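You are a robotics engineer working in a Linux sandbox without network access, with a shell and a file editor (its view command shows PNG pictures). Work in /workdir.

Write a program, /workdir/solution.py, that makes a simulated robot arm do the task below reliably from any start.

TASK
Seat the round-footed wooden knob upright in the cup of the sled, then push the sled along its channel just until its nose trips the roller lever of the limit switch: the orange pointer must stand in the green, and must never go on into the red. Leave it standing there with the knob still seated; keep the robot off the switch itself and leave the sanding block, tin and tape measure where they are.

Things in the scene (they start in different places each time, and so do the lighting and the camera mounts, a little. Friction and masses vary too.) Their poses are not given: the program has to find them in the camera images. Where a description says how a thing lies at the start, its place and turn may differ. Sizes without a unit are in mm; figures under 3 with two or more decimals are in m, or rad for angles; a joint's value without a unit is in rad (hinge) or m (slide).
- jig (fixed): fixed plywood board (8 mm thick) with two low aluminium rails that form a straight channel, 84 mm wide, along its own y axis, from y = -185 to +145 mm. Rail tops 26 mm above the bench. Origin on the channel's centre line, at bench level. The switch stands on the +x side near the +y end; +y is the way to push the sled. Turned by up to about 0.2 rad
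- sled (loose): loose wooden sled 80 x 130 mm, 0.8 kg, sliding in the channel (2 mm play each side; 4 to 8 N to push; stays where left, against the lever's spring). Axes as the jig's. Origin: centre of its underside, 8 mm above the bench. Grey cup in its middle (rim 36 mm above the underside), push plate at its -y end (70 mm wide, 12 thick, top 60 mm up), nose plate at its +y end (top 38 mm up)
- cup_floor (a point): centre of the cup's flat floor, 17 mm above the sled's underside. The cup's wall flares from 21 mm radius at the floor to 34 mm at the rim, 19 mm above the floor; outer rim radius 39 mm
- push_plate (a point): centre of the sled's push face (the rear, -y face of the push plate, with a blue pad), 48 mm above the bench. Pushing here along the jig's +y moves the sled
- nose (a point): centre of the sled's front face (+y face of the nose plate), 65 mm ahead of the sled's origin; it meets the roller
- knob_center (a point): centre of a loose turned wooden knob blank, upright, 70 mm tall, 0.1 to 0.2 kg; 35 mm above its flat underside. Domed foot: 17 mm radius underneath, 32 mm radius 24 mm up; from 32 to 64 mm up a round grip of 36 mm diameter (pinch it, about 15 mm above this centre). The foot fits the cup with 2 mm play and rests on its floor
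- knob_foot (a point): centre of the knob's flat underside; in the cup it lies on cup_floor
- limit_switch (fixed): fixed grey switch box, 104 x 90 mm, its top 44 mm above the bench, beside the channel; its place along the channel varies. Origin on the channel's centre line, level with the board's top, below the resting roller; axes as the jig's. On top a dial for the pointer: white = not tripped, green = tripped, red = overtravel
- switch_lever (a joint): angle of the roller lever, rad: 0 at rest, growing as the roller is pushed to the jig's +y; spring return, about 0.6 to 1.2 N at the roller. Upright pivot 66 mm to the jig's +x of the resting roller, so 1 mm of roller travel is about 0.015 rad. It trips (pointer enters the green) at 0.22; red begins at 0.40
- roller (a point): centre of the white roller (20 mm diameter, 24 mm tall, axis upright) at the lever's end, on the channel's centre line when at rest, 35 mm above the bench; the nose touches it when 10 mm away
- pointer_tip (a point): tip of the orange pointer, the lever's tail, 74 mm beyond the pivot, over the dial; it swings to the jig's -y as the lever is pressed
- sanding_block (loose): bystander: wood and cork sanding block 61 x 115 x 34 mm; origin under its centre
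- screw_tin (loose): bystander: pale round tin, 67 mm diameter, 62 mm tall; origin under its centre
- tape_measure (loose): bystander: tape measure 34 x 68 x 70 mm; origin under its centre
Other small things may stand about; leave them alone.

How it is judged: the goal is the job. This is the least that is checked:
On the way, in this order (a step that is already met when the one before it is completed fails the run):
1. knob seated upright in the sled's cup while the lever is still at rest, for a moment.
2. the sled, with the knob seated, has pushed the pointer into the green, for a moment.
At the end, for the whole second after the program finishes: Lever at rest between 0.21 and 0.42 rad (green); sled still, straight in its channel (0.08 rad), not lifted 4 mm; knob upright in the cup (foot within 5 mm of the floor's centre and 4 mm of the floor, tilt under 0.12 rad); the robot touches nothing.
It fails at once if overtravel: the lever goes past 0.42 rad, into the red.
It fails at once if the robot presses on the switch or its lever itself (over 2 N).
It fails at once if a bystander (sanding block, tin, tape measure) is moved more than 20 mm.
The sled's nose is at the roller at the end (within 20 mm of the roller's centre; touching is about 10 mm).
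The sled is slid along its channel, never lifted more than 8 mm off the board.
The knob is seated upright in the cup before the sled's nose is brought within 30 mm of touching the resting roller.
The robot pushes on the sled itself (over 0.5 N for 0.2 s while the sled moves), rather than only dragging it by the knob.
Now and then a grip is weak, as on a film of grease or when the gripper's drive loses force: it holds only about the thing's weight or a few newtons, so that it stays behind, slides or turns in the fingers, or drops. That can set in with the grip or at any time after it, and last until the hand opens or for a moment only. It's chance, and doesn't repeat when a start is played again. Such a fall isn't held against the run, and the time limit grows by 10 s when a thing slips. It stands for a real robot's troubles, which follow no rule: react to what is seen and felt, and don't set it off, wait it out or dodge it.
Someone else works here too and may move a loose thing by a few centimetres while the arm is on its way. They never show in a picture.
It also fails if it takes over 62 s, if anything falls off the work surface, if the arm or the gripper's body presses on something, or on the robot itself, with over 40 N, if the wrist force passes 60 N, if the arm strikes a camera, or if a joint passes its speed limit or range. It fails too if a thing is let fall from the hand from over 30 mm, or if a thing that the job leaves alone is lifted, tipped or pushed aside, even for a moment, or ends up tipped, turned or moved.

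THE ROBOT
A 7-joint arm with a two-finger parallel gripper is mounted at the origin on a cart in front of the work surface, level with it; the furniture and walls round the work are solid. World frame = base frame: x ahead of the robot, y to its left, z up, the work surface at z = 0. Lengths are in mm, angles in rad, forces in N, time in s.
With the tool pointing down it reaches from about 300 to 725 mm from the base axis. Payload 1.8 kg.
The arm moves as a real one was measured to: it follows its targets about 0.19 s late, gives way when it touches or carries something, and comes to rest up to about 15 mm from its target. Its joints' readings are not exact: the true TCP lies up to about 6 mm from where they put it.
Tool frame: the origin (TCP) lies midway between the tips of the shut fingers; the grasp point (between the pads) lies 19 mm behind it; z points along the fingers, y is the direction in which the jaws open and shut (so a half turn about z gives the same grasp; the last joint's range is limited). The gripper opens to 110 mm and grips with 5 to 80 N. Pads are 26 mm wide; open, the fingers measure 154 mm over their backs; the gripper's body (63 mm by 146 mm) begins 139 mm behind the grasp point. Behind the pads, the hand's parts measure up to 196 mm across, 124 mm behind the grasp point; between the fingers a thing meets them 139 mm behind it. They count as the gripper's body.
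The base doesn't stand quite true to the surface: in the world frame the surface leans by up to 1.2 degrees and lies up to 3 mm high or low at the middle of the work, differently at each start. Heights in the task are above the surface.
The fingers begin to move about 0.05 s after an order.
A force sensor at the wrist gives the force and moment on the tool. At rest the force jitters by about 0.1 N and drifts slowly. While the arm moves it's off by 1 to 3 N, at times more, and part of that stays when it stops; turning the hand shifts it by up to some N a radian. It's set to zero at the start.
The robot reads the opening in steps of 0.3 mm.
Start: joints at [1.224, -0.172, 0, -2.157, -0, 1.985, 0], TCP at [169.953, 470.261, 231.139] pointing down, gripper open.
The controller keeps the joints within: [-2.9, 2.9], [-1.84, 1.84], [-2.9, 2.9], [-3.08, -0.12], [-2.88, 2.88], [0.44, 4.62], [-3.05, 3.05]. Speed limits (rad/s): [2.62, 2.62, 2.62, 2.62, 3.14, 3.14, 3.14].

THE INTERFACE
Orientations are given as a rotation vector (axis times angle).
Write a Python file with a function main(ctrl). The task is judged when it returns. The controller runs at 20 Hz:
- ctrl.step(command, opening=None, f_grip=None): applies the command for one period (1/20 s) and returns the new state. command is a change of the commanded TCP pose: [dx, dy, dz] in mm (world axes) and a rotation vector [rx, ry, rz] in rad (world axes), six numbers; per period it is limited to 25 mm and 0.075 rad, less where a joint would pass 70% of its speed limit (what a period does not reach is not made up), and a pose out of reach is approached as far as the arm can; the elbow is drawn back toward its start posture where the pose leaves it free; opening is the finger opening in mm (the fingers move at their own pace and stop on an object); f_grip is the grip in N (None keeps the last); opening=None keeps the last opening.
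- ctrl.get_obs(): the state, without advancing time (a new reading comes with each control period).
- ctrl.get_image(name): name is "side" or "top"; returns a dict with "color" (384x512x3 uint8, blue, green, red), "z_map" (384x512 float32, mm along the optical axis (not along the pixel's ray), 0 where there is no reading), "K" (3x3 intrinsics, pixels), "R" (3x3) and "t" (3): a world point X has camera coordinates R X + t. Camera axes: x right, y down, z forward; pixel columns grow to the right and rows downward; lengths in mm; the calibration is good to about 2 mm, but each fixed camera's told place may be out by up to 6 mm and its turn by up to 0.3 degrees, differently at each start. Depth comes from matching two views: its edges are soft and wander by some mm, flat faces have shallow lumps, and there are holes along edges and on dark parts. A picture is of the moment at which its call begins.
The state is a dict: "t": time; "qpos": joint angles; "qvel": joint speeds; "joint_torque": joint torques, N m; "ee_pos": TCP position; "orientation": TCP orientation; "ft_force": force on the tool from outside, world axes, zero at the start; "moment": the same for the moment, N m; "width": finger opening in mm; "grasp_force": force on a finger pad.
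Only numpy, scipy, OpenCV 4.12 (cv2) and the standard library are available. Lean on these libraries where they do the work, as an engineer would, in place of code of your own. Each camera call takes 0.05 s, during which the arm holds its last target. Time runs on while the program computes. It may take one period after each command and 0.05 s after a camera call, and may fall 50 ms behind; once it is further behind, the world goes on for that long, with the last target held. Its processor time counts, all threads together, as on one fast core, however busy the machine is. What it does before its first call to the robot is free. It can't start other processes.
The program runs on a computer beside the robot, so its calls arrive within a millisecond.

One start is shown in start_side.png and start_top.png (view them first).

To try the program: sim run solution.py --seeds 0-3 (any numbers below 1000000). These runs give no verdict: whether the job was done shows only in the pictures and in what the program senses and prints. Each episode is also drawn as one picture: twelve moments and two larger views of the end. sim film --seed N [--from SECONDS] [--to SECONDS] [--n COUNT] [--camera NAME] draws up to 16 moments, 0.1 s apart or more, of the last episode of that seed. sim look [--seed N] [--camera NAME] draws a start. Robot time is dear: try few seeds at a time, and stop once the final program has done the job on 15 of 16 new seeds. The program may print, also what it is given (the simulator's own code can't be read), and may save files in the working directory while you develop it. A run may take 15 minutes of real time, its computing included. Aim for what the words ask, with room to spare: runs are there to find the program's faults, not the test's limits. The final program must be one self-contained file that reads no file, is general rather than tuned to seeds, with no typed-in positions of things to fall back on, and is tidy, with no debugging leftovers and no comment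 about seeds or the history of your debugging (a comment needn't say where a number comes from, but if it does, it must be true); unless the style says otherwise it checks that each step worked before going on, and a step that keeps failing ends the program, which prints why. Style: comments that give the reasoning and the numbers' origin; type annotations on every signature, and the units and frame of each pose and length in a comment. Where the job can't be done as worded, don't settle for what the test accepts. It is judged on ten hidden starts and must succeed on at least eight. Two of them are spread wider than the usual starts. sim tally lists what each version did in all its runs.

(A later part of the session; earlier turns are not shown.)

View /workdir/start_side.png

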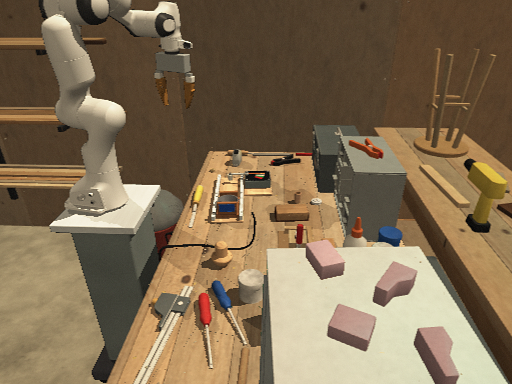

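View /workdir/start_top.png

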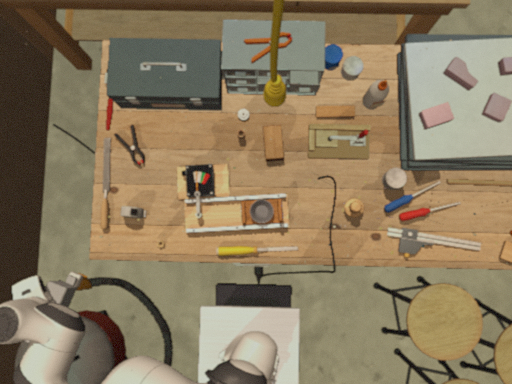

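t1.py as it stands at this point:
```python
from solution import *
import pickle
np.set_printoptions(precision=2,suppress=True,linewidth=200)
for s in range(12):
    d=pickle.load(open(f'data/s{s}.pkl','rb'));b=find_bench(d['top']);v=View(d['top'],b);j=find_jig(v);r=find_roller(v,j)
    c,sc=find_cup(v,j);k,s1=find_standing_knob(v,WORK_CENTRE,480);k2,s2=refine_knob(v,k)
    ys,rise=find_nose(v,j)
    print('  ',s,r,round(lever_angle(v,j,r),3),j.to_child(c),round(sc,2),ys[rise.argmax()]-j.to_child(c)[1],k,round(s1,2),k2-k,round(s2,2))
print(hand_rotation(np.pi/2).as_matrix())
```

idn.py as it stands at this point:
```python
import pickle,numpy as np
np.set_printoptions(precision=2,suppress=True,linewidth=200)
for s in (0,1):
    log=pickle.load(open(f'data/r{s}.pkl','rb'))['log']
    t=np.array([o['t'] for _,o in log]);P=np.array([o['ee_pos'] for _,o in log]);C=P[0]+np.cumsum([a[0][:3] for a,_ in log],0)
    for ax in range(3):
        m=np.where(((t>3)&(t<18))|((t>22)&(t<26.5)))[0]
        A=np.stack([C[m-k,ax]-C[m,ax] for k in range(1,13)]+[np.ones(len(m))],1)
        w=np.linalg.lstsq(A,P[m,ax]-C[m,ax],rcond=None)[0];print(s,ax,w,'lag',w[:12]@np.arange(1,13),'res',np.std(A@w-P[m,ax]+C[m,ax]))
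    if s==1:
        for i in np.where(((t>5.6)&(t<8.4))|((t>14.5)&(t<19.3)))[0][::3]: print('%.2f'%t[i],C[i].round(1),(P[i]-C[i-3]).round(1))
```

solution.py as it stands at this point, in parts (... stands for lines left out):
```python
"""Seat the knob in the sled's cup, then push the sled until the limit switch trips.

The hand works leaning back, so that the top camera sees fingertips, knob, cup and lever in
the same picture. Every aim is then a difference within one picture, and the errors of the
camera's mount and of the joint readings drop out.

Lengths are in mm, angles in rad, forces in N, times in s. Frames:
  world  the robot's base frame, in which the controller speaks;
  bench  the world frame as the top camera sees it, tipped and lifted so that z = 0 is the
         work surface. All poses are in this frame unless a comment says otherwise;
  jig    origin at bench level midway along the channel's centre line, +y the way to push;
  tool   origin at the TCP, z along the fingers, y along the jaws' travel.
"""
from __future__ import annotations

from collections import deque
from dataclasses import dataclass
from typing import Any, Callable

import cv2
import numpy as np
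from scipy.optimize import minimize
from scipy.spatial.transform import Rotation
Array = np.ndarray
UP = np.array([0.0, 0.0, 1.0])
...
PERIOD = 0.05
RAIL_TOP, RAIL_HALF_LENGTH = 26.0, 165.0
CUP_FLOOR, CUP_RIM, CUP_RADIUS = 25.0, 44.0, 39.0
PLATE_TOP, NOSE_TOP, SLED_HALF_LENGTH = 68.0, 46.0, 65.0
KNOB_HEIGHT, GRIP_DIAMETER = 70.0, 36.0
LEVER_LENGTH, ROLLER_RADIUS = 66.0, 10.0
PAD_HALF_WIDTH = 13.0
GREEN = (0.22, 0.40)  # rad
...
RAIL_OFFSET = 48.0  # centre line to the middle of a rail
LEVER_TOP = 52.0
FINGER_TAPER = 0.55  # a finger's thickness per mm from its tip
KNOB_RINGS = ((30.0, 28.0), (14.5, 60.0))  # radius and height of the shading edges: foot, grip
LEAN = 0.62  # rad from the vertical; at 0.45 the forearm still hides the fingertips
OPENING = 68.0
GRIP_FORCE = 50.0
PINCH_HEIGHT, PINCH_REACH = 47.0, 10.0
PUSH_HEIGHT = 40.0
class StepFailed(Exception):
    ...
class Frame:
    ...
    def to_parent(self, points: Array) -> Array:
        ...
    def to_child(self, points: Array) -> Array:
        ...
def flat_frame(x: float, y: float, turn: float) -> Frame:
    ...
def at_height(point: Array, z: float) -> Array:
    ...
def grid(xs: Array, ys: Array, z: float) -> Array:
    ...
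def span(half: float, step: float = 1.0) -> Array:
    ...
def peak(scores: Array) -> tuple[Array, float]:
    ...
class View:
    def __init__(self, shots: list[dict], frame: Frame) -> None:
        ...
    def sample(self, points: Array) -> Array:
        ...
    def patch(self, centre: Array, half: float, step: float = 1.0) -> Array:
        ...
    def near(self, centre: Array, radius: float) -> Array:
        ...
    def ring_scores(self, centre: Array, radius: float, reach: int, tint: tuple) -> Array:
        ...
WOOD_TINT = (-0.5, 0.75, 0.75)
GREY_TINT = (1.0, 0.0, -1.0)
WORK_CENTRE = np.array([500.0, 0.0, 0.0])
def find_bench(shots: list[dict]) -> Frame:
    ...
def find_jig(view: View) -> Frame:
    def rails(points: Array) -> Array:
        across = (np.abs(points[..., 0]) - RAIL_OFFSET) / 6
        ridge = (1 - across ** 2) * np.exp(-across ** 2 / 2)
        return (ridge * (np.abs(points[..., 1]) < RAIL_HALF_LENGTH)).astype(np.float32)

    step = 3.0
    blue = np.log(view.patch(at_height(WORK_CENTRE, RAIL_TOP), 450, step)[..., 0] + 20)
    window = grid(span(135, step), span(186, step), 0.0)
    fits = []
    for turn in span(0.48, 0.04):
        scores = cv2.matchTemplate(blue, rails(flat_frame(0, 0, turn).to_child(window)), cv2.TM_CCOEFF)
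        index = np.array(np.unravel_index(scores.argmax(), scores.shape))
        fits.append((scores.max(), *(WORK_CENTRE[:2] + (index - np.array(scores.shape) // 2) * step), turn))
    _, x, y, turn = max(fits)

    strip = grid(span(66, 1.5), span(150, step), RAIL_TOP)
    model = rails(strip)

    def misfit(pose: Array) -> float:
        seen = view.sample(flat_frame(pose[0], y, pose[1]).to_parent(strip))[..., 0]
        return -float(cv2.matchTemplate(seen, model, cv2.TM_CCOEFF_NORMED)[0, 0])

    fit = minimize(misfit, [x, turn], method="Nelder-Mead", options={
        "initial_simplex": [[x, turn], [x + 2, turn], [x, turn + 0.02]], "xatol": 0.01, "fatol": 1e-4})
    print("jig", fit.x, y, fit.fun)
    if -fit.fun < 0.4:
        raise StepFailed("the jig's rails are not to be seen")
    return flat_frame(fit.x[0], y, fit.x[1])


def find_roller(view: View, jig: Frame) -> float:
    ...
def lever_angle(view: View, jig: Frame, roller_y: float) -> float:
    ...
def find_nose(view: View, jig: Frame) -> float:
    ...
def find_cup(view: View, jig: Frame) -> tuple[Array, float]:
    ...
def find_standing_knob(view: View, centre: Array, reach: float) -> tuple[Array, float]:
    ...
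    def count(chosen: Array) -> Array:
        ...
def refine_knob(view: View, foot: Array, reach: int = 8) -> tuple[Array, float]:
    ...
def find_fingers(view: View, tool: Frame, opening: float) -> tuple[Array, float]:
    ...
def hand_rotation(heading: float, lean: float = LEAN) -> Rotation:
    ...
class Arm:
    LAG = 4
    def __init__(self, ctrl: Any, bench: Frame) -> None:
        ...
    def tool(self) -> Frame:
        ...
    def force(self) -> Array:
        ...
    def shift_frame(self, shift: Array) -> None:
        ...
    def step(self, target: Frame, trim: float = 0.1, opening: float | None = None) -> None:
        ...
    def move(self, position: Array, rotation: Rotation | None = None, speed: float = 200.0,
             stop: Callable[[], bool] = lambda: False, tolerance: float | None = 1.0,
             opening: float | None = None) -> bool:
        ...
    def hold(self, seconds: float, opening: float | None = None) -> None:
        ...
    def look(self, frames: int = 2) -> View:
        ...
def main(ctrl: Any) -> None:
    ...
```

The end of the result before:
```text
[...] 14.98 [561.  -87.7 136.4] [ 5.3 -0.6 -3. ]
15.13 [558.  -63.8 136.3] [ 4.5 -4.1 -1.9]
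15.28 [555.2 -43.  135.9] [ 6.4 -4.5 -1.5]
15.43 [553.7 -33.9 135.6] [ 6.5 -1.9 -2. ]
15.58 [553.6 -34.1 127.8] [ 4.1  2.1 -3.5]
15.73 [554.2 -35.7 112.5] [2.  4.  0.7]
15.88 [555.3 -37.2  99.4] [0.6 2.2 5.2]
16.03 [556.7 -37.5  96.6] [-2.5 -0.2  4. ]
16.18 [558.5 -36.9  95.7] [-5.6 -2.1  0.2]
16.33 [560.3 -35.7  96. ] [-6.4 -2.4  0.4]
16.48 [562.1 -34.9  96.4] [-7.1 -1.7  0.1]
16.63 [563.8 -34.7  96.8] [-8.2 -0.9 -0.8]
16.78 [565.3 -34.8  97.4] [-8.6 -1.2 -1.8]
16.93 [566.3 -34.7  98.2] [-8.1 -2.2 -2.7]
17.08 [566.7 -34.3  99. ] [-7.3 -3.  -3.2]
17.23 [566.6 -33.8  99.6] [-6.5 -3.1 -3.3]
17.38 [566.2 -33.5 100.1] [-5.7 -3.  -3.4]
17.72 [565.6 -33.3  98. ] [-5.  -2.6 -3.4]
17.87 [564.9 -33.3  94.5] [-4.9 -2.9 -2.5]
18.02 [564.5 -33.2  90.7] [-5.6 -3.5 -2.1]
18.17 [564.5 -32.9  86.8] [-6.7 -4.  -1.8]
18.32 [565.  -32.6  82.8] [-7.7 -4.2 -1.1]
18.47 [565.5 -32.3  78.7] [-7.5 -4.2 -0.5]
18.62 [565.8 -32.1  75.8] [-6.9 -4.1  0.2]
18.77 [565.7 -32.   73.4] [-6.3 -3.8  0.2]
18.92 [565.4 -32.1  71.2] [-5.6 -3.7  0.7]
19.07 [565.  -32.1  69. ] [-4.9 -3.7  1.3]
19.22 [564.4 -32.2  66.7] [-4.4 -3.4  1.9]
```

```bash
cd /workdir; cat > solution.py <<'E'
"""Seat the knob in the sled's cup, then push the sled until the limit switch trips.

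The hand works leaning back, so that the top camera sees fingertips, knob, cup and lever in
the same picture. Every aim is then a difference within one picture, and the errors of the
camera's mount and of the joint readings drop out.

Lengths are in mm, angles in rad, forces in N, times in s. Frames:
  world  the robot's base frame, in which the controller speaks;
  bench  the world frame as the top camera sees it, tipped and lifted so that z = 0 is the
         work surface. Poses are in this frame unless a comment says otherwise;
  jig    origin at bench level, about midway along the channel's centre line; +y is the way
         to push, the switch is on the +x side;
  tool   origin at the TCP, z along the fingers, y along the jaws' travel.
"""
from __future__ import annotations

from collections import deque
from dataclasses import dataclass
from typing import Any, Callable

import cv2
import numpy as np
from scipy import ndimage
from scipy.optimize import minimize
from scipy.spatial.transform import Rotation

Array = np.ndarray
UP = np.array([0.0, 0.0, 1.0])

# From the task's description (mm; heights are above the bench).
RAIL_TOP, RAIL_HALF_LENGTH = 26.0, 165.0
CUP_FLOOR, CUP_RIM, CUP_RADIUS = 25.0, 44.0, 39.0
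PLATE_TOP, NOSE_TOP, SLED_HALF_LENGTH = 68.0, 46.0, 65.0
KNOB_HEIGHT, FOOT_RADIUS, GRIP_RADIUS = 70.0, 32.0, 18.0
LEVER_LENGTH, ROLLER_RADIUS = 66.0, 10.0
PAD_HALF_WIDTH = 13.0
WORK_CENTRE = np.array([500.0, 0.0, 0.0])  # middle of the arm's reach, 300 to 725 mm
PERIOD = 0.05  # s
GREEN_START, GREEN_END = 0.22, 0.40  # lever angles, rad

# Measured in the cameras' pictures (mm).
RAIL_OFFSET = 48.0  # from the channel's centre line to the middle of a rail
LEVER_TOP = 52.0
FINGER_TAPER = 0.55  # a finger's thickness per mm from its tip
KNOB_RINGS = ((30.0, 28.0), (14.5, 60.0))  # (radius, height) of the foot's and the grip's outline

# Weights on the logarithms of blue, green and red.
WOOD_TINT = (-0.5, 0.75, 0.75)  # high where it is bright and warm: the knob
GREY_TINT = (1.0, 0.0, -1.0)  # high on the grey cup, low on the brown sled, in light or shade

LEAN = 0.62  # rad from the vertical; at 0.45 the forearm can still hide the fingertips
OPENING = 68.0  # mm: 16 mm of room on each side of the knob's grip
GRIP_FORCE = 50.0  # N: keeps the knob from turning in the pads when it meets the cup's wall
# The TCP goes 10 mm past the knob's axis, 47 mm above its underside. The leaning pads then
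# meet the grip from about 40 mm up to its top, and clear the foot's shoulder (32 mm).
PINCH_REACH, PINCH_HEIGHT = 10.0, 47.0
HOVER = 85.0  # mm back along the fingers: their tips are then 35 mm above the knob
CARRY_MARGIN = 18.0  # mm under the carried knob; small, so that a slip means a short fall
PUSH_HEIGHT = 40.0  # mm: puts the fingertips' leading corner on the middle of the blue pad
TIP_LEAD = PAD_HALF_WIDTH * np.cos(LEAN)  # mm by which that corner is ahead of the TCP
BUMP_FORCE = 8.0  # N: well above the sensor's 1 to 3 N of error in motion
ATTEMPTS = 4


class StepFailed(Exception):
    """A step of the job did not work and may be tried again; the message says why."""


class JobFailed(Exception):
    """The job cannot go on; the message says why."""


# ---------------------------------------------------------------- geometry

@dataclass
class Frame:
    """A child frame's pose in its parent: its rotation, and its origin in mm."""
    rotation: Rotation
    origin: Array

    def to_parent(self, points: Array) -> Array:
        """Child coordinates (..., 3; mm) to the parent's."""
        return np.asarray(points, float) @ self.rotation.as_matrix().T + self.origin

    def to_child(self, points: Array) -> Array:
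        """Parent coordinates (..., 3; mm) to the child's."""
        return (np.asarray(points, float) - self.origin) @ self.rotation.as_matrix()


def flat_frame(x: float, y: float, turn: float) -> Frame:
    """A frame at (x, y, 0) mm in its parent, turned about z by `turn` rad."""
    return Frame(Rotation.from_rotvec(turn * UP), np.array([x, y, 0.0]))


def at_height(point: Array, z: float) -> Array:
    """The point straight above or below `point` at height z (mm)."""
    return np.array([point[0], point[1], z])


def level(heading: float) -> Array:
    """The horizontal unit vector at `heading` rad from +x."""
    return np.array([np.cos(heading), np.sin(heading), 0.0])


def span(half: float, step: float = 1.0) -> Array:
    """Evenly spaced values from -half to +half, with 0 in the middle."""
    count = int(half / step)
    return np.arange(-count, count + 1) * step


def grid(xs: Array, ys: Array, z: float = 0.0) -> Array:
    """The points (len(xs), len(ys), 3) of a level grid at height z (mm)."""
    x, y = np.meshgrid(xs, ys, indexing="ij")
    return np.dstack([x, y, np.full(x.shape, z)])


def hand_rotation(heading: float, lean: float = LEAN) -> Rotation:
    """Jaws level, and the fingers pointing `lean` rad from straight down toward `heading`."""
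    return Rotation.from_euler("ZYX", [heading, -lean, np.pi])


# ---------------------------------------------------------------- seeing

class View:
    """The mean of a few top-camera pictures, with the camera and its points in `frame`."""

    def __init__(self, shots: list[dict], frame: Frame) -> None:
        self.colour = np.mean([shot["color"] for shot in shots], axis=0, dtype=np.float32)
        self.K = shots[0]["K"]
        self.R = shots[0]["R"] @ frame.rotation.as_matrix()
        self.t = shots[0]["R"] @ frame.origin + shots[0]["t"]
        self.eye = -self.R.T @ self.t  # the camera's place, mm
        depths = np.stack([shot["z_map"] for shot in shots])
        readings = np.count_nonzero(depths, axis=0)
        v, u = np.nonzero(readings)
        depth = depths.sum(axis=0)[v, u] / readings[v, u]
        rays = np.column_stack([u, v, np.ones(len(u))]) @ (np.linalg.inv(self.K).T @ self.R)
        self.points = self.eye + rays * depth[:, None]  # (n, 3), mm

    def sample(self, points: Array) -> Array:
        """The colours (blue, green, red) seen at a grid of points (rows, columns, 3; mm)."""
        pixels = (points @ self.R.T + self.t) @ self.K.T
        pixels = (pixels[..., :2] / pixels[..., 2:]).astype(np.float32)
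        return np.maximum(cv2.remap(self.colour, pixels, None, cv2.INTER_CUBIC), 0)

    def near(self, centre: Array, radius: float) -> Array:
        """The depth points within `radius` mm of the vertical through `centre`."""
        offsets = self.points[:, :2] - centre[:2]
        return self.points[np.einsum("ij,ij->i", offsets, offsets) < radius ** 2]

    def ring_scores(self, frame: Frame, height: float, reach: tuple[int, int], radius: float,
                    tint: tuple[float, ...]) -> Array:
        """How well a disc of high `tint` fits, from 0 to 1, for each centre on a 1 mm grid.

        The grid lies at `height` in `frame` and reaches `reach` mm along its x and y.
        """
        half = int(radius) + 4
        places = frame.to_parent(grid(span(half + reach[0]), span(half + reach[1]), height))
        slope = np.dstack(np.gradient(np.log(self.sample(places) + 20) @ np.float32(tint)))
        # Saturating the slope keeps one hard shadow from outvoting a faint, complete outline.
        slope /= np.linalg.norm(slope, axis=2, keepdims=True) + 0.025
        xy = grid(span(half), span(half))[..., :2]
        distance = np.linalg.norm(xy, axis=2, keepdims=True) + 1e-6
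        band = np.exp(-0.5 * (distance - radius) ** 2)
        inward = -xy / distance * band / band.sum()
        return cv2.matchTemplate(slope, inward.astype(np.float32), cv2.TM_CCORR)


def peak(scores: Array) -> tuple[Array, float]:
    """A score map's best place, as (x, y, 0) in cells from its middle, and its score."""
    fine = cv2.resize(scores, None, fx=5, fy=5, interpolation=cv2.INTER_CUBIC)
    index = np.array(np.unravel_index(fine.argmax(), fine.shape))
    return np.append((index - (np.array(fine.shape) - 1) / 2) / 5, 0.0), float(fine.max())


def ridge(across: Array, half_width: float) -> Array:
    """Filter weights for a bright bar, at the distances `across` (mm) from its middle."""
    squared = (across / half_width) ** 2
    return (1 - squared) * np.exp(-squared / 2)


def find_bench(shots: list[dict]) -> Frame:
    """The bench frame in the world frame, from a plane fit that sheds the clutter."""
    points = View(shots, flat_frame(0, 0, 0)).points[::3]
    points = points[(points[:, 0] > 300) & (np.hypot(points[:, 0], points[:, 1]) < 800)
                    & (np.abs(points[:, 2]) < 40)]
    design = np.column_stack([points[:, :2], np.ones(len(points))])
    plane = np.array([0.0, 0.0, np.median(points[:, 2])])
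    for band in (20, 12, 8, 6, 6, 6):  # mm, narrowing toward the depth noise
        on = np.abs(design @ plane - points[:, 2]) < band
        plane = np.linalg.lstsq(design[on], points[on, 2], rcond=None)[0]
    return Frame(Rotation.from_rotvec([plane[1], -plane[0], 0.0]), plane[2] * UP)


def find_jig(view: View) -> Frame:
    """The jig frame, from its two rails, which are far brighter in blue than any wood."""
    def rails(points: Array) -> Array:  # points in the jig frame, mm
        weights = ridge(np.abs(points[..., 0]) - RAIL_OFFSET, 6)
        return (weights * (np.abs(points[..., 1]) < RAIL_HALF_LENGTH)).astype(np.float32)

    step = 3.0  # mm, about one pixel
    area = WORK_CENTRE + grid(span(450, step), span(450, step), RAIL_TOP)
    blue = np.log(view.sample(area)[..., 0] + 20)
    window = grid(span(135, step), span(186, step))
    fits = []
    for turn in span(0.48, 0.04):  # over twice the jig's usual turn
        scores = cv2.matchTemplate(blue, rails(flat_frame(0, 0, turn).to_child(window)), cv2.TM_CCOEFF)
        cells = np.subtract(np.unravel_index(scores.argmax(), scores.shape), np.array(scores.shape) // 2)
        fits.append((scores.max(), *(WORK_CENTRE[:2] + cells * step), turn))
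    _, x, y, turn = max(fits)

    strip = grid(span(66, 1.5), span(150, step), RAIL_TOP)
    model = rails(strip)

    def misfit(pose: Array) -> float:  # the jig's x (mm) and turn (rad)
        seen = view.sample(flat_frame(pose[0], y, pose[1]).to_parent(strip))[..., 0]
        return -float(cv2.matchTemplate(seen, model, cv2.TM_CCOEFF_NORMED)[0, 0])

    fit = minimize(misfit, [x, turn], method="Nelder-Mead", options={
        "initial_simplex": [[x, turn], [x + 2, turn], [x, turn + 0.02]], "xatol": 0.01})
    if -fit.fun < 0.4:  # the true rails correlate at about 0.6 to 0.75
        raise JobFailed("the jig's rails are not to be seen")
    return flat_frame(fit.x[0], y, fit.x[1])


def find_roller(view: View, jig: Frame) -> float:
    """The jig y (mm) of the resting roller: that of the bright lever across the channel."""
    ys = np.arange(0.0, RAIL_HALF_LENGTH + 15, 0.5)
    xs = np.arange(8.0, 36.0, 2)  # between the roller and the rail
    blue = view.sample(jig.to_parent(grid(xs, ys, LEVER_TOP)))[..., 0].mean(axis=0)
    scores = ndimage.correlate1d(blue, ridge(span(20, 0.5), 5), mode="nearest")
    return float(ys[scores.argmax()])


def read_lever(view: View, jig: Frame, roller_y: float) -> float:
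    """The lever's angle (rad), from the direction of its bright bar about the pivot."""
    angles = np.arange(-0.1, 0.6, 0.005)
    across = span(12)
    weights = ridge(across, 5) - ridge(across, 5).mean()
    bar = grid(-np.arange(30.0, 60.0, 2), across, LEVER_TOP)  # from the pivot, rail to roller
    scores = [view.sample(jig.to_parent(flat_frame(LEVER_LENGTH, roller_y, -angle).to_parent(bar)))
              [..., 0].mean(axis=0) @ weights for angle in angles]
    return float(angles[np.argmax(scores)])


def find_cup(view: View, jig: Frame) -> Array:
    """The centre of the cup's floor (mm), from its rim and from the sled's front edge.

    The front edge still tells where the sled is while the carried knob hides most of the rim.
    """
    reach = 130  # mm: the cup can be anywhere along the channel
    rim = view.ring_scores(jig, CUP_RIM, (4, reach), CUP_RADIUS - 1, GREY_TINT)
    strip = grid(np.arange(-32.0, -18.0, 2), span(reach) + SLED_HALF_LENGTH, NOSE_TOP)
    colour = view.sample(jig.to_parent(strip)).mean(axis=0)
    paleness = np.clip(colour[:, 1] / (colour[:, 2] + 1), 0.6, 0.85)  # green / red: sled to board
    edge = ndimage.correlate1d(paleness, np.sign(span(10)) / 10, mode="nearest")
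    shift, score = peak(rim + 2 * edge)
    print("   cup", shift, round(score, 2), round(float(rim.max()), 2))
    if score < 0.4:
        raise StepFailed("the sled is not to be seen")
    return jig.to_parent(shift + CUP_FLOOR * UP)


def find_standing_knob(view: View, centre: Array, reach: float) -> Array | None:
    """The underside (mm) of a knob standing within `reach` mm of `centre`, at its height."""
    cell, half = 4.0, 48.0
    size = len(span(reach + half, cell))
    points = view.near(centre, (reach + half) * np.sqrt(2)) - centre

    def count(chosen: Array) -> Array:  # depth points per cell
        bounds = [[-size * cell / 2, size * cell / 2]] * 2
        return np.histogram2d(chosen[:, 0], chosen[:, 1], size, bounds)[0].astype(np.float32)

    radius = np.linalg.norm(grid(span(half, cell), span(half, cell)), axis=2)
    everything, shares = count(points), []
    # Radii and heights (mm) of the grip's top, the foot's shoulder and the free space round it.
    for inner, outer, low, high in ((0, 13, 56, 85), (22, 29, 12, 48), (40, 47, -np.inf, 26)):
        zone = ((radius >= inner) & (radius <= outer)).astype(np.float32)
        matching = count(points[(points[:, 2] > low) & (points[:, 2] < high)])
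        shares.append(cv2.matchTemplate(matching, zone, cv2.TM_CCORR)
                      / (cv2.matchTemplate(everything, zone, cv2.TM_CCORR) + 3))
    shift, score = peak(np.prod(shares, axis=0))
    print("   standing", centre + shift * cell, round(score, 2))
    return outline_knob(view, centre + shift * cell) if score > 0.35 else None


def outline_knob(view: View, foot: Array) -> Array | None:
    """The underside (mm) of an upright knob expected at `foot`, from its two round outlines.

    Edges in the depth map wander by some mm, those in the colour picture do not.
    """
    frame = Frame(Rotation.identity(), foot)
    shift, score = peak(np.mean([view.ring_scores(frame, height, (10, 10), radius, WOOD_TINT)
                                 for radius, height in KNOB_RINGS], axis=0))
    print("   outline", shift, round(score, 2), "top", round(top_height(view, foot + shift) - foot[2], 1))
    return foot + shift if score > 0.28 else None


def top_height(view: View, foot: Array) -> float:
    """The height (mm) of what is seen straight above `foot`; 0 if nothing is."""
    heights = view.near(foot, 9)[:, 2]
    return float(np.median(heights)) if len(heights) else 0.0


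def find_fingers(view: View, tool: Frame, opening: float) -> Array:
    """The level shift (mm) from where `tool` puts the open fingers to where they are seen."""
    half, reach = 70, 24  # mm; camera and joint errors together come to about 20 mm at most
    # Follow each line of sight to the plane of the fingers' upper faces, in the tool frame.
    eye = tool.to_child(view.eye)
    rays = tool.to_child(tool.origin + grid(span(half), span(half))) - eye
    face = eye + rays * ((np.sign(eye[0]) * PAD_HALF_WIDTH - eye[0]) / rays[..., :1])
    from_tip, from_pad = -face[..., 2], np.abs(face[..., 1]) - opening / 2
    wedges = (from_tip > 0) & (from_pad > 0) & (from_pad < 1.5 + FINGER_TAPER * from_tip)
    model = cv2.GaussianBlur(wedges.astype(np.float32), (0, 0), 2)
    mask = (from_tip > -25) & (from_tip < 45) & (from_pad > -10) & (from_pad < 36)
    # This mix is near zero on the bench, lit or shaded, and high on the amber fingers.
    area = tool.origin + grid(span(half + reach), span(half + reach))
    amber = view.sample(area) @ np.float32([-1.7, 0, 1])
    shift, score = peak(cv2.matchTemplate(amber, model, cv2.TM_CCOEFF_NORMED, mask=mask.astype(np.uint8)))
    print("   fingers", shift, round(score, 2))
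    if score < 0.6:  # a clear view correlates at about 0.9
        raise StepFailed("the fingers are not to be seen")
    return shift


class Clutter:
    """The heights (mm) of what stands on the bench, the knob left out."""
    CELL, HALF = 5.0, 700.0  # mm

    def __init__(self, view: View, knob: Array) -> None:
        size = len(span(self.HALF, self.CELL))
        points = view.points[view.points[:, 2] < 350]  # higher than that are the arm and the lamp
        points = points[np.linalg.norm(points[:, :2] - knob[:2], axis=1) > FOOT_RADIUS + 12]
        heights = np.zeros((size, size), np.float32)
        np.maximum.at(heights, self._cells(points), points[:, 2])
        self.heights = cv2.medianBlur(heights, 5)  # drops noise and stray points along edges

    def _cells(self, points: Array) -> tuple[Array, ...]:
        cells = np.rint((points[..., :2] - WORK_CENTRE[:2] + self.HALF) / self.CELL)
        return tuple(np.moveaxis(np.clip(cells, 0, 2 * self.HALF / self.CELL).astype(int), -1, 0))

    def highest(self, points: Array, radius: float) -> Array:
        """The greatest height (mm) within `radius` mm of each point."""
        disc = cv2.getStructuringElement(cv2.MORPH_ELLIPSE, (len(span(radius, self.CELL)),) * 2)
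        return cv2.dilate(self.heights, disc)[self._cells(points)]

    def room_for_hand(self, tool: Frame) -> float:
        """The least height (mm) of the open hand and the wrist above the clutter."""
        # Half sizes along the tool's x and y at distances behind the TCP (mm).
        back = np.arange(0.0, 400.0, 10)
        stations = (0, 75, 110, 230, 240, 400)
        half_x = np.interp(back, stations, (13, 13, 32, 32, 55, 65))
        half_y = np.interp(back, stations, (OPENING / 2, 77, 77, 77, 55, 65))
        hull = np.concatenate([grid(np.array([-x, 0, x]), np.linspace(-y, y, 9), -z).reshape(-1, 3)
                               for x, y, z in zip(half_x, half_y, back)])
        points = tool.to_parent(hull)
        return float(np.min(points[:, 2] - self.highest(points, 10)))


# ---------------------------------------------------------------- moving

class Arm:
    """Moves the TCP in the bench frame, trimming away the arm's friction and sag."""
    LAG = 4  # periods: the arm follows its targets 0.19 s late
    TRIM = 0.12  # share of the error made up per period; TRIM * LAG < 0.5 hardly overshoots

    def __init__(self, ctrl: Any, bench: Frame) -> None:
        self.ctrl, self.bench = ctrl, bench
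        self.state = ctrl.get_obs()
        # From the TCP as the joints tell it to the TCP as the camera sees it (mm). The surface
        # is within 3 mm of the world's z = 0 mid-work, so the height seen there is camera error.
        self.offset = bench.to_parent(WORK_CENTRE)[2] * UP
        self.trail = deque([self.tool] * self.LAG, maxlen=self.LAG)  # the latest targets

    @property
    def tool(self) -> Frame:
        """The measured tool frame."""
        return Frame(self.bench.rotation.inv() * Rotation.from_rotvec(self.state["orientation"]),
                     self.bench.to_child(self.state["ee_pos"]) + self.offset)

    @property
    def target(self) -> Frame:
        """The tool frame last asked for."""
        return self.trail[-1]

    @property
    def force(self) -> Array:
        """The force on the tool (N). Only its changes count, as its zero wanders."""
        return np.array(self.state["ft_force"])

    @property
    def holding(self) -> bool:
        """Whether the jaws stand at the knob's grip; the pads give by about 3 mm in all."""
        return 2 * GRIP_RADIUS - 10 < self.state["width"] < 2 * GRIP_RADIUS + 6

    def correct(self, shift: Array) -> None:
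        """Take note that the camera sees the TCP `shift` mm from where it was believed to be."""
        self.offset = self.offset + shift
        self.trail.extend([Frame(past.rotation, past.origin + shift) for past in self.trail])

    def step(self, target: Frame, trim: bool = True, opening: float | None = None) -> None:
        """Ask for `target` for one period. Without `trim` the arm stays soft in a contact."""
        move = target.origin - self.target.origin
        turn = (target.rotation * self.target.rotation.inv()).as_rotvec()
        if trim:  # errors are capped at the size that friction causes: 6 mm, 0.03 rad
            tool, due = self.tool, self.trail[0]
            move += self.TRIM * np.clip(due.origin - tool.origin, -6, 6)
            turn += self.TRIM * np.clip((due.rotation * tool.rotation.inv()).as_rotvec(), -0.03, 0.03)
        self.state = self.ctrl.step(self.bench.rotation.apply([move, turn]).ravel(), opening, GRIP_FORCE)
        self.trail.append(target)

    def move(self, path: Array, rotation: Rotation | None = None, speed: float = 200.0,
             within: float | None = 2.0, stop: Callable[[], bool] = lambda: False) -> bool:
        """Move to a point, or along a row of points (mm), at a mean `speed` (mm/s) at most.

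        Waits briefly for the TCP to come `within` that many mm. False if `stop` cut it short.
        """
        start = self.target
        corners = np.vstack([start.origin, path])
        along = np.append(0, np.cumsum(np.linalg.norm(np.diff(corners, axis=0), axis=1) + 1e-6))
        turn = np.zeros(3) if rotation is None else (rotation * start.rotation.inv()).as_rotvec()
        # Besides the speed: a mean 0.7 rad/s of turn, and 1.2 m/s^2 at the ends of the ease.
        duration = max(along[-1] / speed, np.linalg.norm(turn) / 0.7, np.sqrt(along[-1] / 200))
        for phase in np.linspace(0, 1, int(duration / PERIOD) + 2)[1:]:
            share = phase ** 2 * (3 - 2 * phase)
            origin = np.array([np.interp(share * along[-1], along, axis) for axis in corners.T])
            self.step(Frame(Rotation.from_rotvec(share * turn) * start.rotation, origin))
            if stop():
                return False
        for waited in range(0 if within is None else 20):
            if waited >= self.LAG and np.linalg.norm(self.tool.origin - corners[-1]) < within:
                break
            self.step(self.target)
            if stop():
                return False
        return True

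    def bump_guard(self, limit: float = BUMP_FORCE) -> Callable[[], bool]:
        """A test for the force having changed by `limit` N from what it is now."""
        before = self.force
        return lambda: bool(np.linalg.norm(self.force - before) > limit)

    def hold(self, seconds: float, opening: float | None = None) -> None:
        """Stand still, while the fingers go to `opening` (mm) if one is given."""
        for _ in range(round(seconds / PERIOD)):
            self.step(self.target, False, opening)

    def unload(self) -> None:
        """Take the target back to where the TCP is, so that the arm stops pressing."""
        start, rest = self.target, self.tool.origin
        for share in np.linspace(0.25, 1, 4):
            self.step(Frame(start.rotation, start.origin + share * (rest - start.origin)), False)
        self.hold(self.LAG * PERIOD)

    def back_out(self, distance: float = HOVER) -> None:
        """Open the hand and withdraw it by `distance` mm along the fingers."""
        self.hold(0.25, OPENING)
        self.move(self.tool.to_parent(-distance * UP), within=None)

    def look(self, frames: int = 2) -> View:
        """Take top-camera pictures and refresh the state that goes with them."""
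        shots = [self.ctrl.get_image("top") for _ in range(frames)]
        self.state = self.ctrl.get_obs()
        print(f"{self.state['t']:.1f} look", self.tool.origin, self.tool.origin - self.target.origin, self.force, round(self.state["width"], 1))
        return View(shots, self.bench)


# ---------------------------------------------------------------- the job

class Job:
    """The steps of the job, and what is known of the scene (bench frame, mm)."""

    def __init__(self, ctrl: Any) -> None:
        shots = [ctrl.get_image("top") for _ in range(3)]  # the arm starts clear of the work
        bench = find_bench(shots)
        view = View(shots, bench)
        self.jig = find_jig(view)
        self.jig_heading = self.jig.rotation.as_rotvec()[2] + np.pi / 2  # of its +y, rad
        self.roller_y = find_roller(view, self.jig)  # jig frame
        if abs(read_lever(view, self.jig, self.roller_y)) > 0.05:
            raise JobFailed("no lever at rest is to be seen")
        self.cup = find_cup(view, self.jig)  # centre of its floor
        self.knob = find_standing_knob(view, WORK_CENTRE, 520)  # centre of its underside
        if self.knob is None:
            raise JobFailed("the knob is not to be seen")
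        self.clutter = Clutter(view, self.knob)
        self.held = np.zeros(3)  # the gripped knob's underside in the tool frame
        self.arm = Arm(ctrl, bench)

    def run(self) -> None:
        """Do the whole job, or raise JobFailed."""
        self.arm.hold(PERIOD, OPENING)
        # Coming round high and near the base swings the elbow out of the top camera's view.
        self.arm.move(np.array([440.0, 100.0, 220.0]), hand_rotation(np.pi / 2), 330, within=None)
        self.persist("seating the knob", self.seat_knob, self.recover_knob)
        self.persist("tripping the switch", self.trip_switch, self.leave_sled)

    @staticmethod
    def persist(name: str, step: Callable[[], None], recover: Callable[[], None]) -> None:
        """Try `step` until it works, with `recover` before each new try."""
        for attempt in range(ATTEMPTS):
            try:
                if attempt:
                    recover()
                return step()
            except StepFailed as reason:
                print(f"{name}: {reason}")
        raise JobFailed(f"{name} failed {ATTEMPTS} times")

    # ------------------------------------------------------------ the knob

    def seat_knob(self) -> None:
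        """Bring the knob into the cup, unless it is there already."""
        if not self.is_seated(self.arm.look()):
            self.pick_knob()
            self.carry_knob()
            self.lower_knob()
            self.arm.back_out(60)
            self.leave_sled()
            if not self.is_seated(self.arm.look(3)):
                raise StepFailed("the knob does not stand upright in the cup")

    def is_seated(self, view: View) -> bool:
        """Whether foot and grip are both centred in the cup, with the top at its height."""
        self.cup = find_cup(view, self.jig)
        frame = Frame(Rotation.identity(), self.cup)
        (foot, foot_score), (grip, grip_score) = (
            peak(view.ring_scores(frame, height, (12, 12), radius, WOOD_TINT))
            for radius, height in KNOB_RINGS)
        print("   seated?", foot, round(foot_score, 2), grip, round(grip_score, 2), top_height(view, self.cup))
        # The grip's outline is 32 mm above the foot's: 0.12 rad of tilt parts them by 4 mm.
        return bool(min(foot_score, grip_score) > 0.3 and np.linalg.norm(foot) < 4.5
                    and np.linalg.norm(grip - foot) < 4
                    and abs(top_height(view, self.cup) - CUP_FLOOR - KNOB_HEIGHT) < 12)

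    def plan_pinch(self) -> Frame:
        """The tool frame in which to pinch the standing knob."""
        # Fingers at right angles to the line from the base keep the forearm out of the picture.
        preferred = np.arctan2(self.knob[1], self.knob[0]) + np.pi / 2
        pinches = [Frame(hand_rotation(heading), self.knob + PINCH_REACH * level(heading) + PINCH_HEIGHT * UP)
                   for heading in preferred + np.array([0, -0.25, 0.25, -0.5, 0.5, -0.75])]
        rooms = [min(self.clutter.room_for_hand(pinch), 15) for pinch in pinches]  # 15 mm is enough
        print("   rooms", np.array(rooms))
        if max(rooms) < 0:
            raise JobFailed("there is no room for the hand at the knob")
        return pinches[int(np.argmax(rooms))]

    def pick_knob(self) -> None:
        """Pinch the standing knob and lift it a little."""
        arm = self.arm
        for _ in range(ATTEMPTS):  # until the knob is found where the hand is aiming
            pinch, aimed_at = self.plan_pinch(), self.knob
            arm.move(pinch.to_parent(-HOVER * UP), pinch.rotation, 280, within=4)
            view = arm.look()
            arm.correct(find_fingers(view, arm.tool, arm.state["width"]))
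            knob = find_standing_knob(view, aimed_at, 80)
            if knob is None:
                raise StepFailed("the knob is no longer standing where it was")
            self.knob = knob
            if np.linalg.norm(knob - aimed_at) < 8:
                break
        else:
            raise StepFailed("the knob keeps moving")

        goal = pinch.origin + knob - aimed_at
        if not arm.move([goal - pinch.rotation.apply(60 * UP), goal], speed=70, within=2.5,
                        stop=arm.bump_guard()):
            raise StepFailed("the fingers bumped into something on the way to the knob")
        view = arm.look()
        seen = outline_knob(view, knob)
        top_before = top_height(view, knob)
        if seen is None or np.linalg.norm(seen - knob) > 5 or top_before < knob[2] + KNOB_HEIGHT - 15:
            raise StepFailed("the knob is not between the fingers")
        arm.hold(0.35, 0)
        if not arm.holding:
            raise StepFailed(f"the fingers closed to {arm.state['width']:.0f} mm, not on the knob's grip")
        self.held = arm.tool.to_child(knob) * [1, 0, 1]  # the jaws have centred it

        arm.move(arm.target.origin + (CARRY_MARGIN + 4) * UP, within=5)
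        foot = arm.tool.to_parent(self.held)
        sag = (foot[2] - knob[2]) - (top_height(arm.look(), foot) - top_before)
        print("   sag", sag, arm.state["grasp_force"])
        if not arm.holding or sag > 9:  # the depth reading is good to about 3 mm
            arm.move(arm.target.origin - max(foot[2] - knob[2] - sag, 0) * UP, stop=arm.bump_guard(4))
            raise StepFailed("the knob slipped as it was lifted")

    def carry_knob(self) -> None:
        """Carry the knob to above the cup, no higher than what lies on the way demands."""
        arm = self.arm
        self.cup = find_cup(arm.look(1), self.jig)
        rotation = hand_rotation(self.jig_heading)
        feet = np.linspace(arm.target.to_parent(self.held), self.cup, 40)
        to_go = np.linalg.norm((feet - self.cup)[:, :2], axis=1)
        needed = self.clutter.highest(feet, FOOT_RADIUS + 10)
        # The thin push plate hardly shows in depth, and the sled may yet be moved by 40 mm.
        needed[to_go < SLED_HALF_LENGTH + FOOT_RADIUS + 40] = PLATE_TOP
        ramps = needed - 1.2 * np.abs(to_go[:, None] - to_go)  # climb at about 50 degrees
        feet[:, 2] = ramps.max(axis=1) + CARRY_MARGIN
        bumped = arm.bump_guard(12)
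        if not arm.move(feet - rotation.apply(self.held), rotation, 160, within=3,
                        stop=lambda: not arm.holding or bumped()):
            raise StepFailed("the knob bumped into something" if arm.holding else "the knob was dropped")

    def aim_knob(self) -> None:
        """Look at the carried knob and the cup, and bring what is known of both up to date."""
        view = self.arm.look()
        self.cup = find_cup(view, self.jig)
        foot = self.arm.tool.to_parent(self.held)
        sag = foot[2] + KNOB_HEIGHT - top_height(view, foot)
        print("   sag", sag, self.arm.state["grasp_force"])
        seen = outline_knob(view, foot - (sag if sag > 7 else 0) * UP)  # less is depth error
        if seen is None or not self.arm.holding:
            raise StepFailed("the knob is no longer upright in the fingers")
        self.arm.correct(at_height(seen - foot, 0))
        self.held = self.arm.tool.to_child(seen)

    def lower_knob(self) -> None:
        """Lower the knob onto the cup's floor, giving way to the cup's wall."""
        arm = self.arm
        rotation = arm.target.rotation
        self.aim_knob()
        above = self.cup - rotation.apply(self.held)  # the TCP with the knob seated
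        bumped = arm.bump_guard()
        # The foot has 10 mm of room all round at the rim; it slows down for the last 12 mm.
        if not arm.move([at_height(above, arm.target.origin[2]), above + 14 * UP], speed=70,
                        stop=lambda: not arm.holding or bumped()):
            raise StepFailed("the knob bumped into the sled" if arm.holding else "the knob was dropped")
        self.aim_knob()
        above = self.cup - rotation.apply(self.held)
        if np.linalg.norm((above - arm.target.origin)[:2]) > 1.5:
            arm.move(at_height(above, arm.target.origin[2]), within=1.5)

        unloaded = arm.force
        while arm.holding and arm.target.origin[2] > above[2] - 22:
            force = arm.force - unloaded
            if force[2] > 6 or arm.tool.origin[2] < above[2] - 7:
                break  # on the floor, or sliding through the fingers
            # 0.15 mm per period for each N beyond the sensor's jitter, sideways only.
            give = 0.15 * np.sign(force) * np.maximum(np.abs(force) - 0.8, 0) * [1, 1, 0]
            arm.step(Frame(rotation, arm.target.origin + give - 0.8 * UP), trim=np.linalg.norm(force) < 2)
        print("   lowered", arm.tool.origin - above, arm.force - unloaded)
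        arm.unload()

    def recover_knob(self) -> None:
        """Let go, clear the view and find the knob again."""
        arm = self.arm
        arm.back_out()
        arm.move(at_height(arm.target.origin - 80 * level(self.jig_heading), 200))
        view = arm.look(4)
        if not self.is_seated(view):
            knob = find_standing_knob(view, WORK_CENTRE, 520)
            if knob is None:
                raise JobFailed("the knob is not standing")
            self.knob = knob

    # ------------------------------------------------------------ the sled

    def behind_plate(self, gap: float, height: float) -> Array:
        """The TCP's place (mm) on the centre line, with the fingertips `gap` mm from the plate."""
        y = self.jig.to_child(self.cup)[1] - SLED_HALF_LENGTH - TIP_LEAD - gap
        return self.jig.to_parent([0, y, height])

    def leave_sled(self) -> None:
        """Go to a place above and behind the push plate from which the sled is in full view."""
        goal = self.behind_plate(22, CUP_FLOOR + KNOB_HEIGHT + 15)
        first = at_height(goal, self.arm.target.origin[2])
        self.arm.move([first, goal] if first[2] < PLATE_TOP else goal,
                      hand_rotation(self.jig_heading), within=5)

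    def measure_trip(self) -> tuple[float, float]:
        """The lever's angle (rad), and how far (mm) the sled is short of the green's middle.

        The lever's direction and the sled's place are independent readings, each good to 1 or
        2 mm of the green's 11 mm; their mean is used once the nose is at the roller.
        """
        view = self.arm.look()
        self.cup = find_cup(view, self.jig)
        nose_y = self.jig.to_child(self.cup)[1] + SLED_HALF_LENGTH
        travel = nose_y + ROLLER_RADIUS - self.roller_y  # of the roller; negative before contact
        if travel > 6:
            by_lever = LEVER_LENGTH * np.sin(read_lever(view, self.jig, self.roller_y))
            print("   travel", travel, by_lever)
            if abs(by_lever - travel) > 7:
                raise StepFailed("the lever and the sled disagree on the roller's travel")
            travel = (travel + by_lever) / 2
        wanted = LEVER_LENGTH * np.sin((GREEN_START + GREEN_END) / 2)
        return float(np.arcsin(max(travel, 0) / LEVER_LENGTH)), float(wanted - travel)

    def trip_switch(self) -> None:
        """Push the sled until the pointer is in the middle of the green, and let go of it."""
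        arm = self.arm
        _, short = self.measure_trip()
        if short > 3:
            self.push_sled()
            self.leave_sled()
        angle, _ = self.measure_trip()
        if angle > GREEN_END:
            raise JobFailed(f"the pointer is in the red, at {angle:.2f} rad")
        if angle < GREEN_START + 0.03:
            raise StepFailed(f"the pointer stands short, at {angle:.2f} rad")
        if not self.is_seated(arm.look(3)):
            raise JobFailed("the switch is tripped, but the knob no longer looks seated")
        print(f"done: the knob is seated and the lever stands at {angle:.2f} rad")

    def push_sled(self) -> None:
        """Push the plate with the shut fingertips: one long stroke, then short measured ones."""
        arm = self.arm
        arm.hold(PERIOD, 0)
        if not arm.move([self.behind_plate(22, arm.target.origin[2]), self.behind_plate(22, PUSH_HEIGHT)],
                        speed=90, within=4, stop=arm.bump_guard()):
            arm.move(arm.tool.origin + 40 * UP, within=None)
            raise StepFailed("the fingers bumped into something behind the sled")
        _, short = self.measure_trip()
        jammed = arm.bump_guard(25)  # the sled takes 4 to 8 N
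        # Ending 16 mm short allows for the fingertips being misplaced by twice the joints' error.
        goal = self.behind_plate(16 - short, PUSH_HEIGHT)
        for _ in range(8):
            if not arm.move(goal, speed=55, within=3, stop=jammed):
                arm.unload()
                raise StepFailed("the sled is jammed")
            arm.hold(0.15)
            _, short = self.measure_trip()
            if short < 1.5:
                return
            # The sled moves no farther than the fingers; a share of the rest cannot overshoot.
            advance = self.jig.to_child(arm.tool.origin)[1] + (short if short < 5 else 0.75 * short)
            goal = self.jig.to_parent([0, advance, PUSH_HEIGHT])
        raise StepFailed("the sled does not reach the switch")


def main(ctrl: Any) -> None:
    """Do the job; if it cannot be done, stop and say why."""
    np.set_printoptions(precision=1, suppress=True)
    try:
        Job(ctrl).run()
    except (JobFailed, StepFailed) as reason:
        print(f"stopped: {reason}")
E
cat > t1.py <<'E'
from solution import *
import pickle,time
np.set_printoptions(precision=1,suppress=True,linewidth=200)
class C:
    def __init__(s,d): s.d=d;s.i=0
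    def get_image(s,n): s.i+=1;return s.d[n][s.i%3]
    def get_obs(s): return s.d['obs']
for s in range(12):
    t=time.time();j=Job(C(pickle.load(open(f'data/s{s}.pkl','rb'))));j.plan_pinch()
    feet=np.linspace(j.knob,j.cup,20);print(s,j.roller_y,j.clutter.highest(feet,42).round(),time.time()-t)
E
python3 t1.py
```

```text
   cup [ -0.4 -58.6   0. ] 1.03 0.69
   standing [ 491.2 -355.2    0. ] 0.86
   outline [1.4 1.2 0. ] 0.5 top 64.9
   rooms [15 15 15 15 15 15]
0 109.5 [ 0.  2.  4.  7.  8.  9.  8.  7.  4.  4.  5.  9. 18. 45. 51. 51. 51. 51. 51. 38.] 1.1955034732818604
   cup [ -0.6 -75.8   0. ] 1.07 0.69
   standing [ 529.6 -284.8    0. ] 0.91
   outline [ 0.2 -2.6  0. ] 0.57 top 68.5
   rooms [15 15 15 15 15 15]
1 106.5 [ 3. 13. 28. 30. 32. 32. 32. 32. 27. 14. 18. 48. 48. 48. 48. 48. 48. 48. 44. 34.] 0.862532377243042
   cup [ -0.4 -65.4   0. ] 0.95 0.61
   standing [ 388.8 -269.6    0. ] 0.87
   outline [-1.2 -0.4  0. ] 0.6 top 68.4
   rooms [15 15 15 15 15 15]
2 102.5 [ 1.  4.  4.  4.  4.  5.  5.  5.  5.  5. 15. 18. 45. 52. 52. 52. 52. 52. 52. 33.] 0.574791669845581
   cup [ -0.6 -74.6   0. ] 1.0 0.68
   standing [ 528.8 -299.2    0. ] 0.91
   outline [-0.4  0.4  0. ] 0.57 top 67.8
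   rooms [15 15 15 15 15 15]
3 117.0 [ 3.  7.  9.  9.  9.  9.  9.  9.  9. 17. 55. 55. 55. 55. 55. 55. 55. 55. 55. 37.] 0.5199368000030518
   cup [ -0.4 -75.8   0. ] 0.96 0.64
   standing [ 502.4 -221.6    0. ] 0.91
   outline [ 1.6 -0.4  0. ] 0.54 top 69.7
   rooms [15 15 15 15 15 15]
4 122.5 [ 0.  5.  6.  8.  9.  9.  8.  8.  5.  4.  4. 11. 32. 53. 53. 53. 53. 53. 53. 36.] 0.600165843963623
   cup [ -0.2 -70.6   0. ] 0.97 0.61
   standing [ 465.6 -268.     0. ] 0.71
   outline [-0.6  7.4  0. ] 0.55 top 65.3
   rooms [15 15 15 15 15 15]
5 121.0 [ 0.  0.  3.  3.  3.  4.  6.  6.  6. 10. 17. 51. 51. 51. 51. 51. 51. 51. 51. 36.] 0.5683002471923828
   cup [ -0.4 -63.4   0. ] 0.9 0.64
   standing [ 443.2 -337.6    0. ] 0.9
   outline [-2.4  2.4  0. ] 0.54 top 70.5
   rooms [15 15 15 15 15 15]
6 117.5 [ 0.  1.  1.  2.  3.  3.  3.  3.  4.  6. 11. 49. 49. 49. 49. 49. 49. 49. 47. 39.] 0.47986388206481934
   cup [ -0.6 -48.    0. ] 1.04 0.65
   standing [ 366.4 -306.4    0. ] 0.66
   outline [0.6 2.4 0. ] 0.6 top 70.3
   rooms [15 15 15 15 15 15]
7 130.0 [ 0.  2.  3.  4.  5.  5.  5. 10. 16. 16. 23. 42. 47. 47. 47. 47. 47. 47. 42. 42.] 0.5373103618621826
   cup [ -0.6 -74.    0. ] 0.95 0.61
   standing [ 484.  -266.4    0. ] 0.59
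   outline [-2.6  2.2  0. ] 0.51 top 65.7
   rooms [15 15 15 15 15 15]
8 95.5 [ 0.  6.  6.  6.  6.  6.  6.  6.  7. 18. 23. 45. 46. 48. 52. 52. 52. 52. 46. 34.] 0.5612292289733887
   cup [ -1.  -65.4   0. ] 0.93 0.6
   standing [ 425.6 -348.     0. ] 0.88
   outline [-2.4  3.6  0. ] 0.57 top 70.5
   rooms [15 15 15 15 15 15]
9 85.0 [ 0.  4.  5.  5.  5.  7.  7.  7.  7.  5. 10. 11. 32. 51. 51. 51. 51. 51. 51. 39.] 0.5375540256500244
   cup [  0.  -84.4   0. ] 0.91 0.63
   standing [ 510.4 -258.4    0. ] 0.8
   outline [-2.4  0.4  0. ] 0.6 top 67.5
   rooms [15 15 15 15 15 15]
10 104.0 [ 1.  3.  4.  4.  4.  4.  4.  4.  5. 20. 52. 53. 53. 53. 53. 53. 53. 53. 33. 33.] 0.43644118309020996
   cup [ -0.8 -51.6   0. ] 1.03 0.69
   standing [ 417.6 -241.6    0. ] 0.86
   outline [-2.6 -1.4  0. ] 0.58 top 68.9
   rooms [15 15 15 15 15 15]
11 131.0 [ 0.  5.  5.  5.  5.  5.  7. 11. 13. 18. 32. 49. 49. 49. 49. 49. 49. 49. 49. 40.] 0.5715742111206055
```

```bash
cd /workdir; cat > t2.py <<'E'
from solution import *
import solution,pickle
solution.print=lambda *a,**k:None
np.set_printoptions(precision=3,suppress=True,linewidth=200)
def cue(v,j,xs,mix):
    ys=np.arange(0.,180,.25);f=(v.sample(j.to_parent(grid(xs,ys,LEVER_TOP)))@np.float32(mix)).mean(0)
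    sc=ndimage.correlate1d(f,ridge(span(20,.25),5),mode='nearest');i=sc.argmax();s2=sc.copy();s2[max(i-32,0):i+32]=0
    return ys[i],round(float(s2.max()/sc.max()),2)
def lev(v,j,ry,rs,mix,w):
    angles=np.arange(-.1,.6,.005);ac=span(12);wt=ridge(ac,w)-ridge(ac,w).mean();bar=grid(rs,ac,LEVER_TOP)
    return angles[np.argmax([(v.sample(j.to_parent(flat_frame(66,ry,-a).to_parent(bar)))@np.float32(mix)).mean(0)@wt for a in angles])]
for s in range(12):
    d=pickle.load(open(f'data/s{s}.pkl','rb'));b=find_bench(d['top']);v=View(d['top'],b);j=find_jig(v)
    print(s,*[cue(v,j,xs,m) for xs,m in((np.arange(8.,36,2),(1,0,0)),(np.arange(-6.,36,2),(1,0,-.6)),(np.arange(60.,74,2),(1,0,0)),(np.arange(60.,98,2),(0,0,1)),(np.arange(-6.,74,2),(1,0,-.6)))])
ims=[]
for s in (0,1):
    sh=pickle.load(open(f'data/r{s}.pkl','rb'))['shots'];s0=[x[2] for x in sh[:3]];b=find_bench(s0);v=View(s0,b);j=find_jig(v);ry=cue(v,j,np.arange(-6.,74,2),(1,0,-.6))[0]
    for k in range(len(sh)-12,len(sh),2):
        v=View([x[2] for x in sh[k:k+2]],b);tr=j.to_child(find_cup(v,j))[1]+75-ry
        print(s,np.array([np.arcsin(max(tr/66,0)),lev(v,j,ry,-np.arange(30.,60,2),(1,0,0),5),lev(v,j,ry,-np.arange(30.,70,2),(1,0,-.6),5),lev(v,j,ry,np.arange(14.,34,2),(0,0,1),4)]))
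    ims.append(v.sample(j.to_parent(grid(np.arange(160,-50,-.3),ry+np.arange(50,-150,-.3),LEVER_TOP))))
cv2.imwrite('a.png',np.clip(np.hstack(ims),0,255).astype('u1'))
E
python3 t2.py | sed 's/np.float64//g'
```

View /workdir/a.png

```text
0 ((109.25), 0.36) ((109.75), 0.49) ((65.0), 0.94) ((109.75), 0.58) ((110.0), 0.4)
1 ((106.5), 0.35) ((107.25), 0.04) ((104.25), 0.7) ((107.25), 0.7) ((107.0), 0.16)
2 ((102.5), 0.95) ((101.75), 0.32) ((105.5), 0.97) ((101.75), 0.79) ((101.75), 0.27)
3 ((116.75), 0.11) ((116.0), 0.07) ((118.75), 0.57) ((117.25), 0.67) ((116.25), 0.14)
4 ((122.5), 0.43) ((122.0), 0.33) ((119.0), 0.95) ((122.75), 0.68) ((122.25), 0.38)
5 ((120.75), 0.24) ((120.75), 0.22) ((118.0), 0.94) ((121.5), 0.74) ((120.75), 0.24)
6 ((117.5), 0.18) ((117.25), 0.17) ((114.75), 0.85) ((118.0), 0.79) ((117.5), 0.13)
7 ((130.25), 0.95) ((129.75), 0.56) ((134.0), 0.88) ((129.75), 0.76) ((129.75), 0.46)
8 ((95.5), 0.19) ((95.25), 0.1) ((51.5), 0.97) ((96.0), 0.72) ((95.5), 0.21)
9 ((85.0), 0.44) ((84.5), 0.3) ((88.75), 1.0) ((84.75), 0.97) ((84.75), 0.26)
10 ((103.75), 0.31) ((104.5), 0.04) ((101.25), 0.71) ((104.5), 0.73) ((104.5), 0.16)
11 ((131.0), 0.39) ((131.25), 0.46) ((135.25), 0.91) ((131.0), 0.66) ((131.25), 0.34)
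0 [ 0.   -0.02  0.    0.  ]
0 [ 0.   -0.02  0.    0.  ]
0 [0.079 0.085 0.065 0.115]
0 [0.174 0.18  0.16  0.205]
0 [0.267 0.27  0.255 0.3  ]
0 [0.283 0.285 0.27  0.315]
1 [ 0.    -0.01   0.    -0.015]
1 [ 0.042  0.005 -0.01   0.01 ]
1 [0.143 0.1   0.08  0.1  ]
1 [0.232 0.18  0.17  0.225]
1 [0.298 0.25  0.24  0.26 ]
1 [0.298 0.255 0.245 0.275]
```

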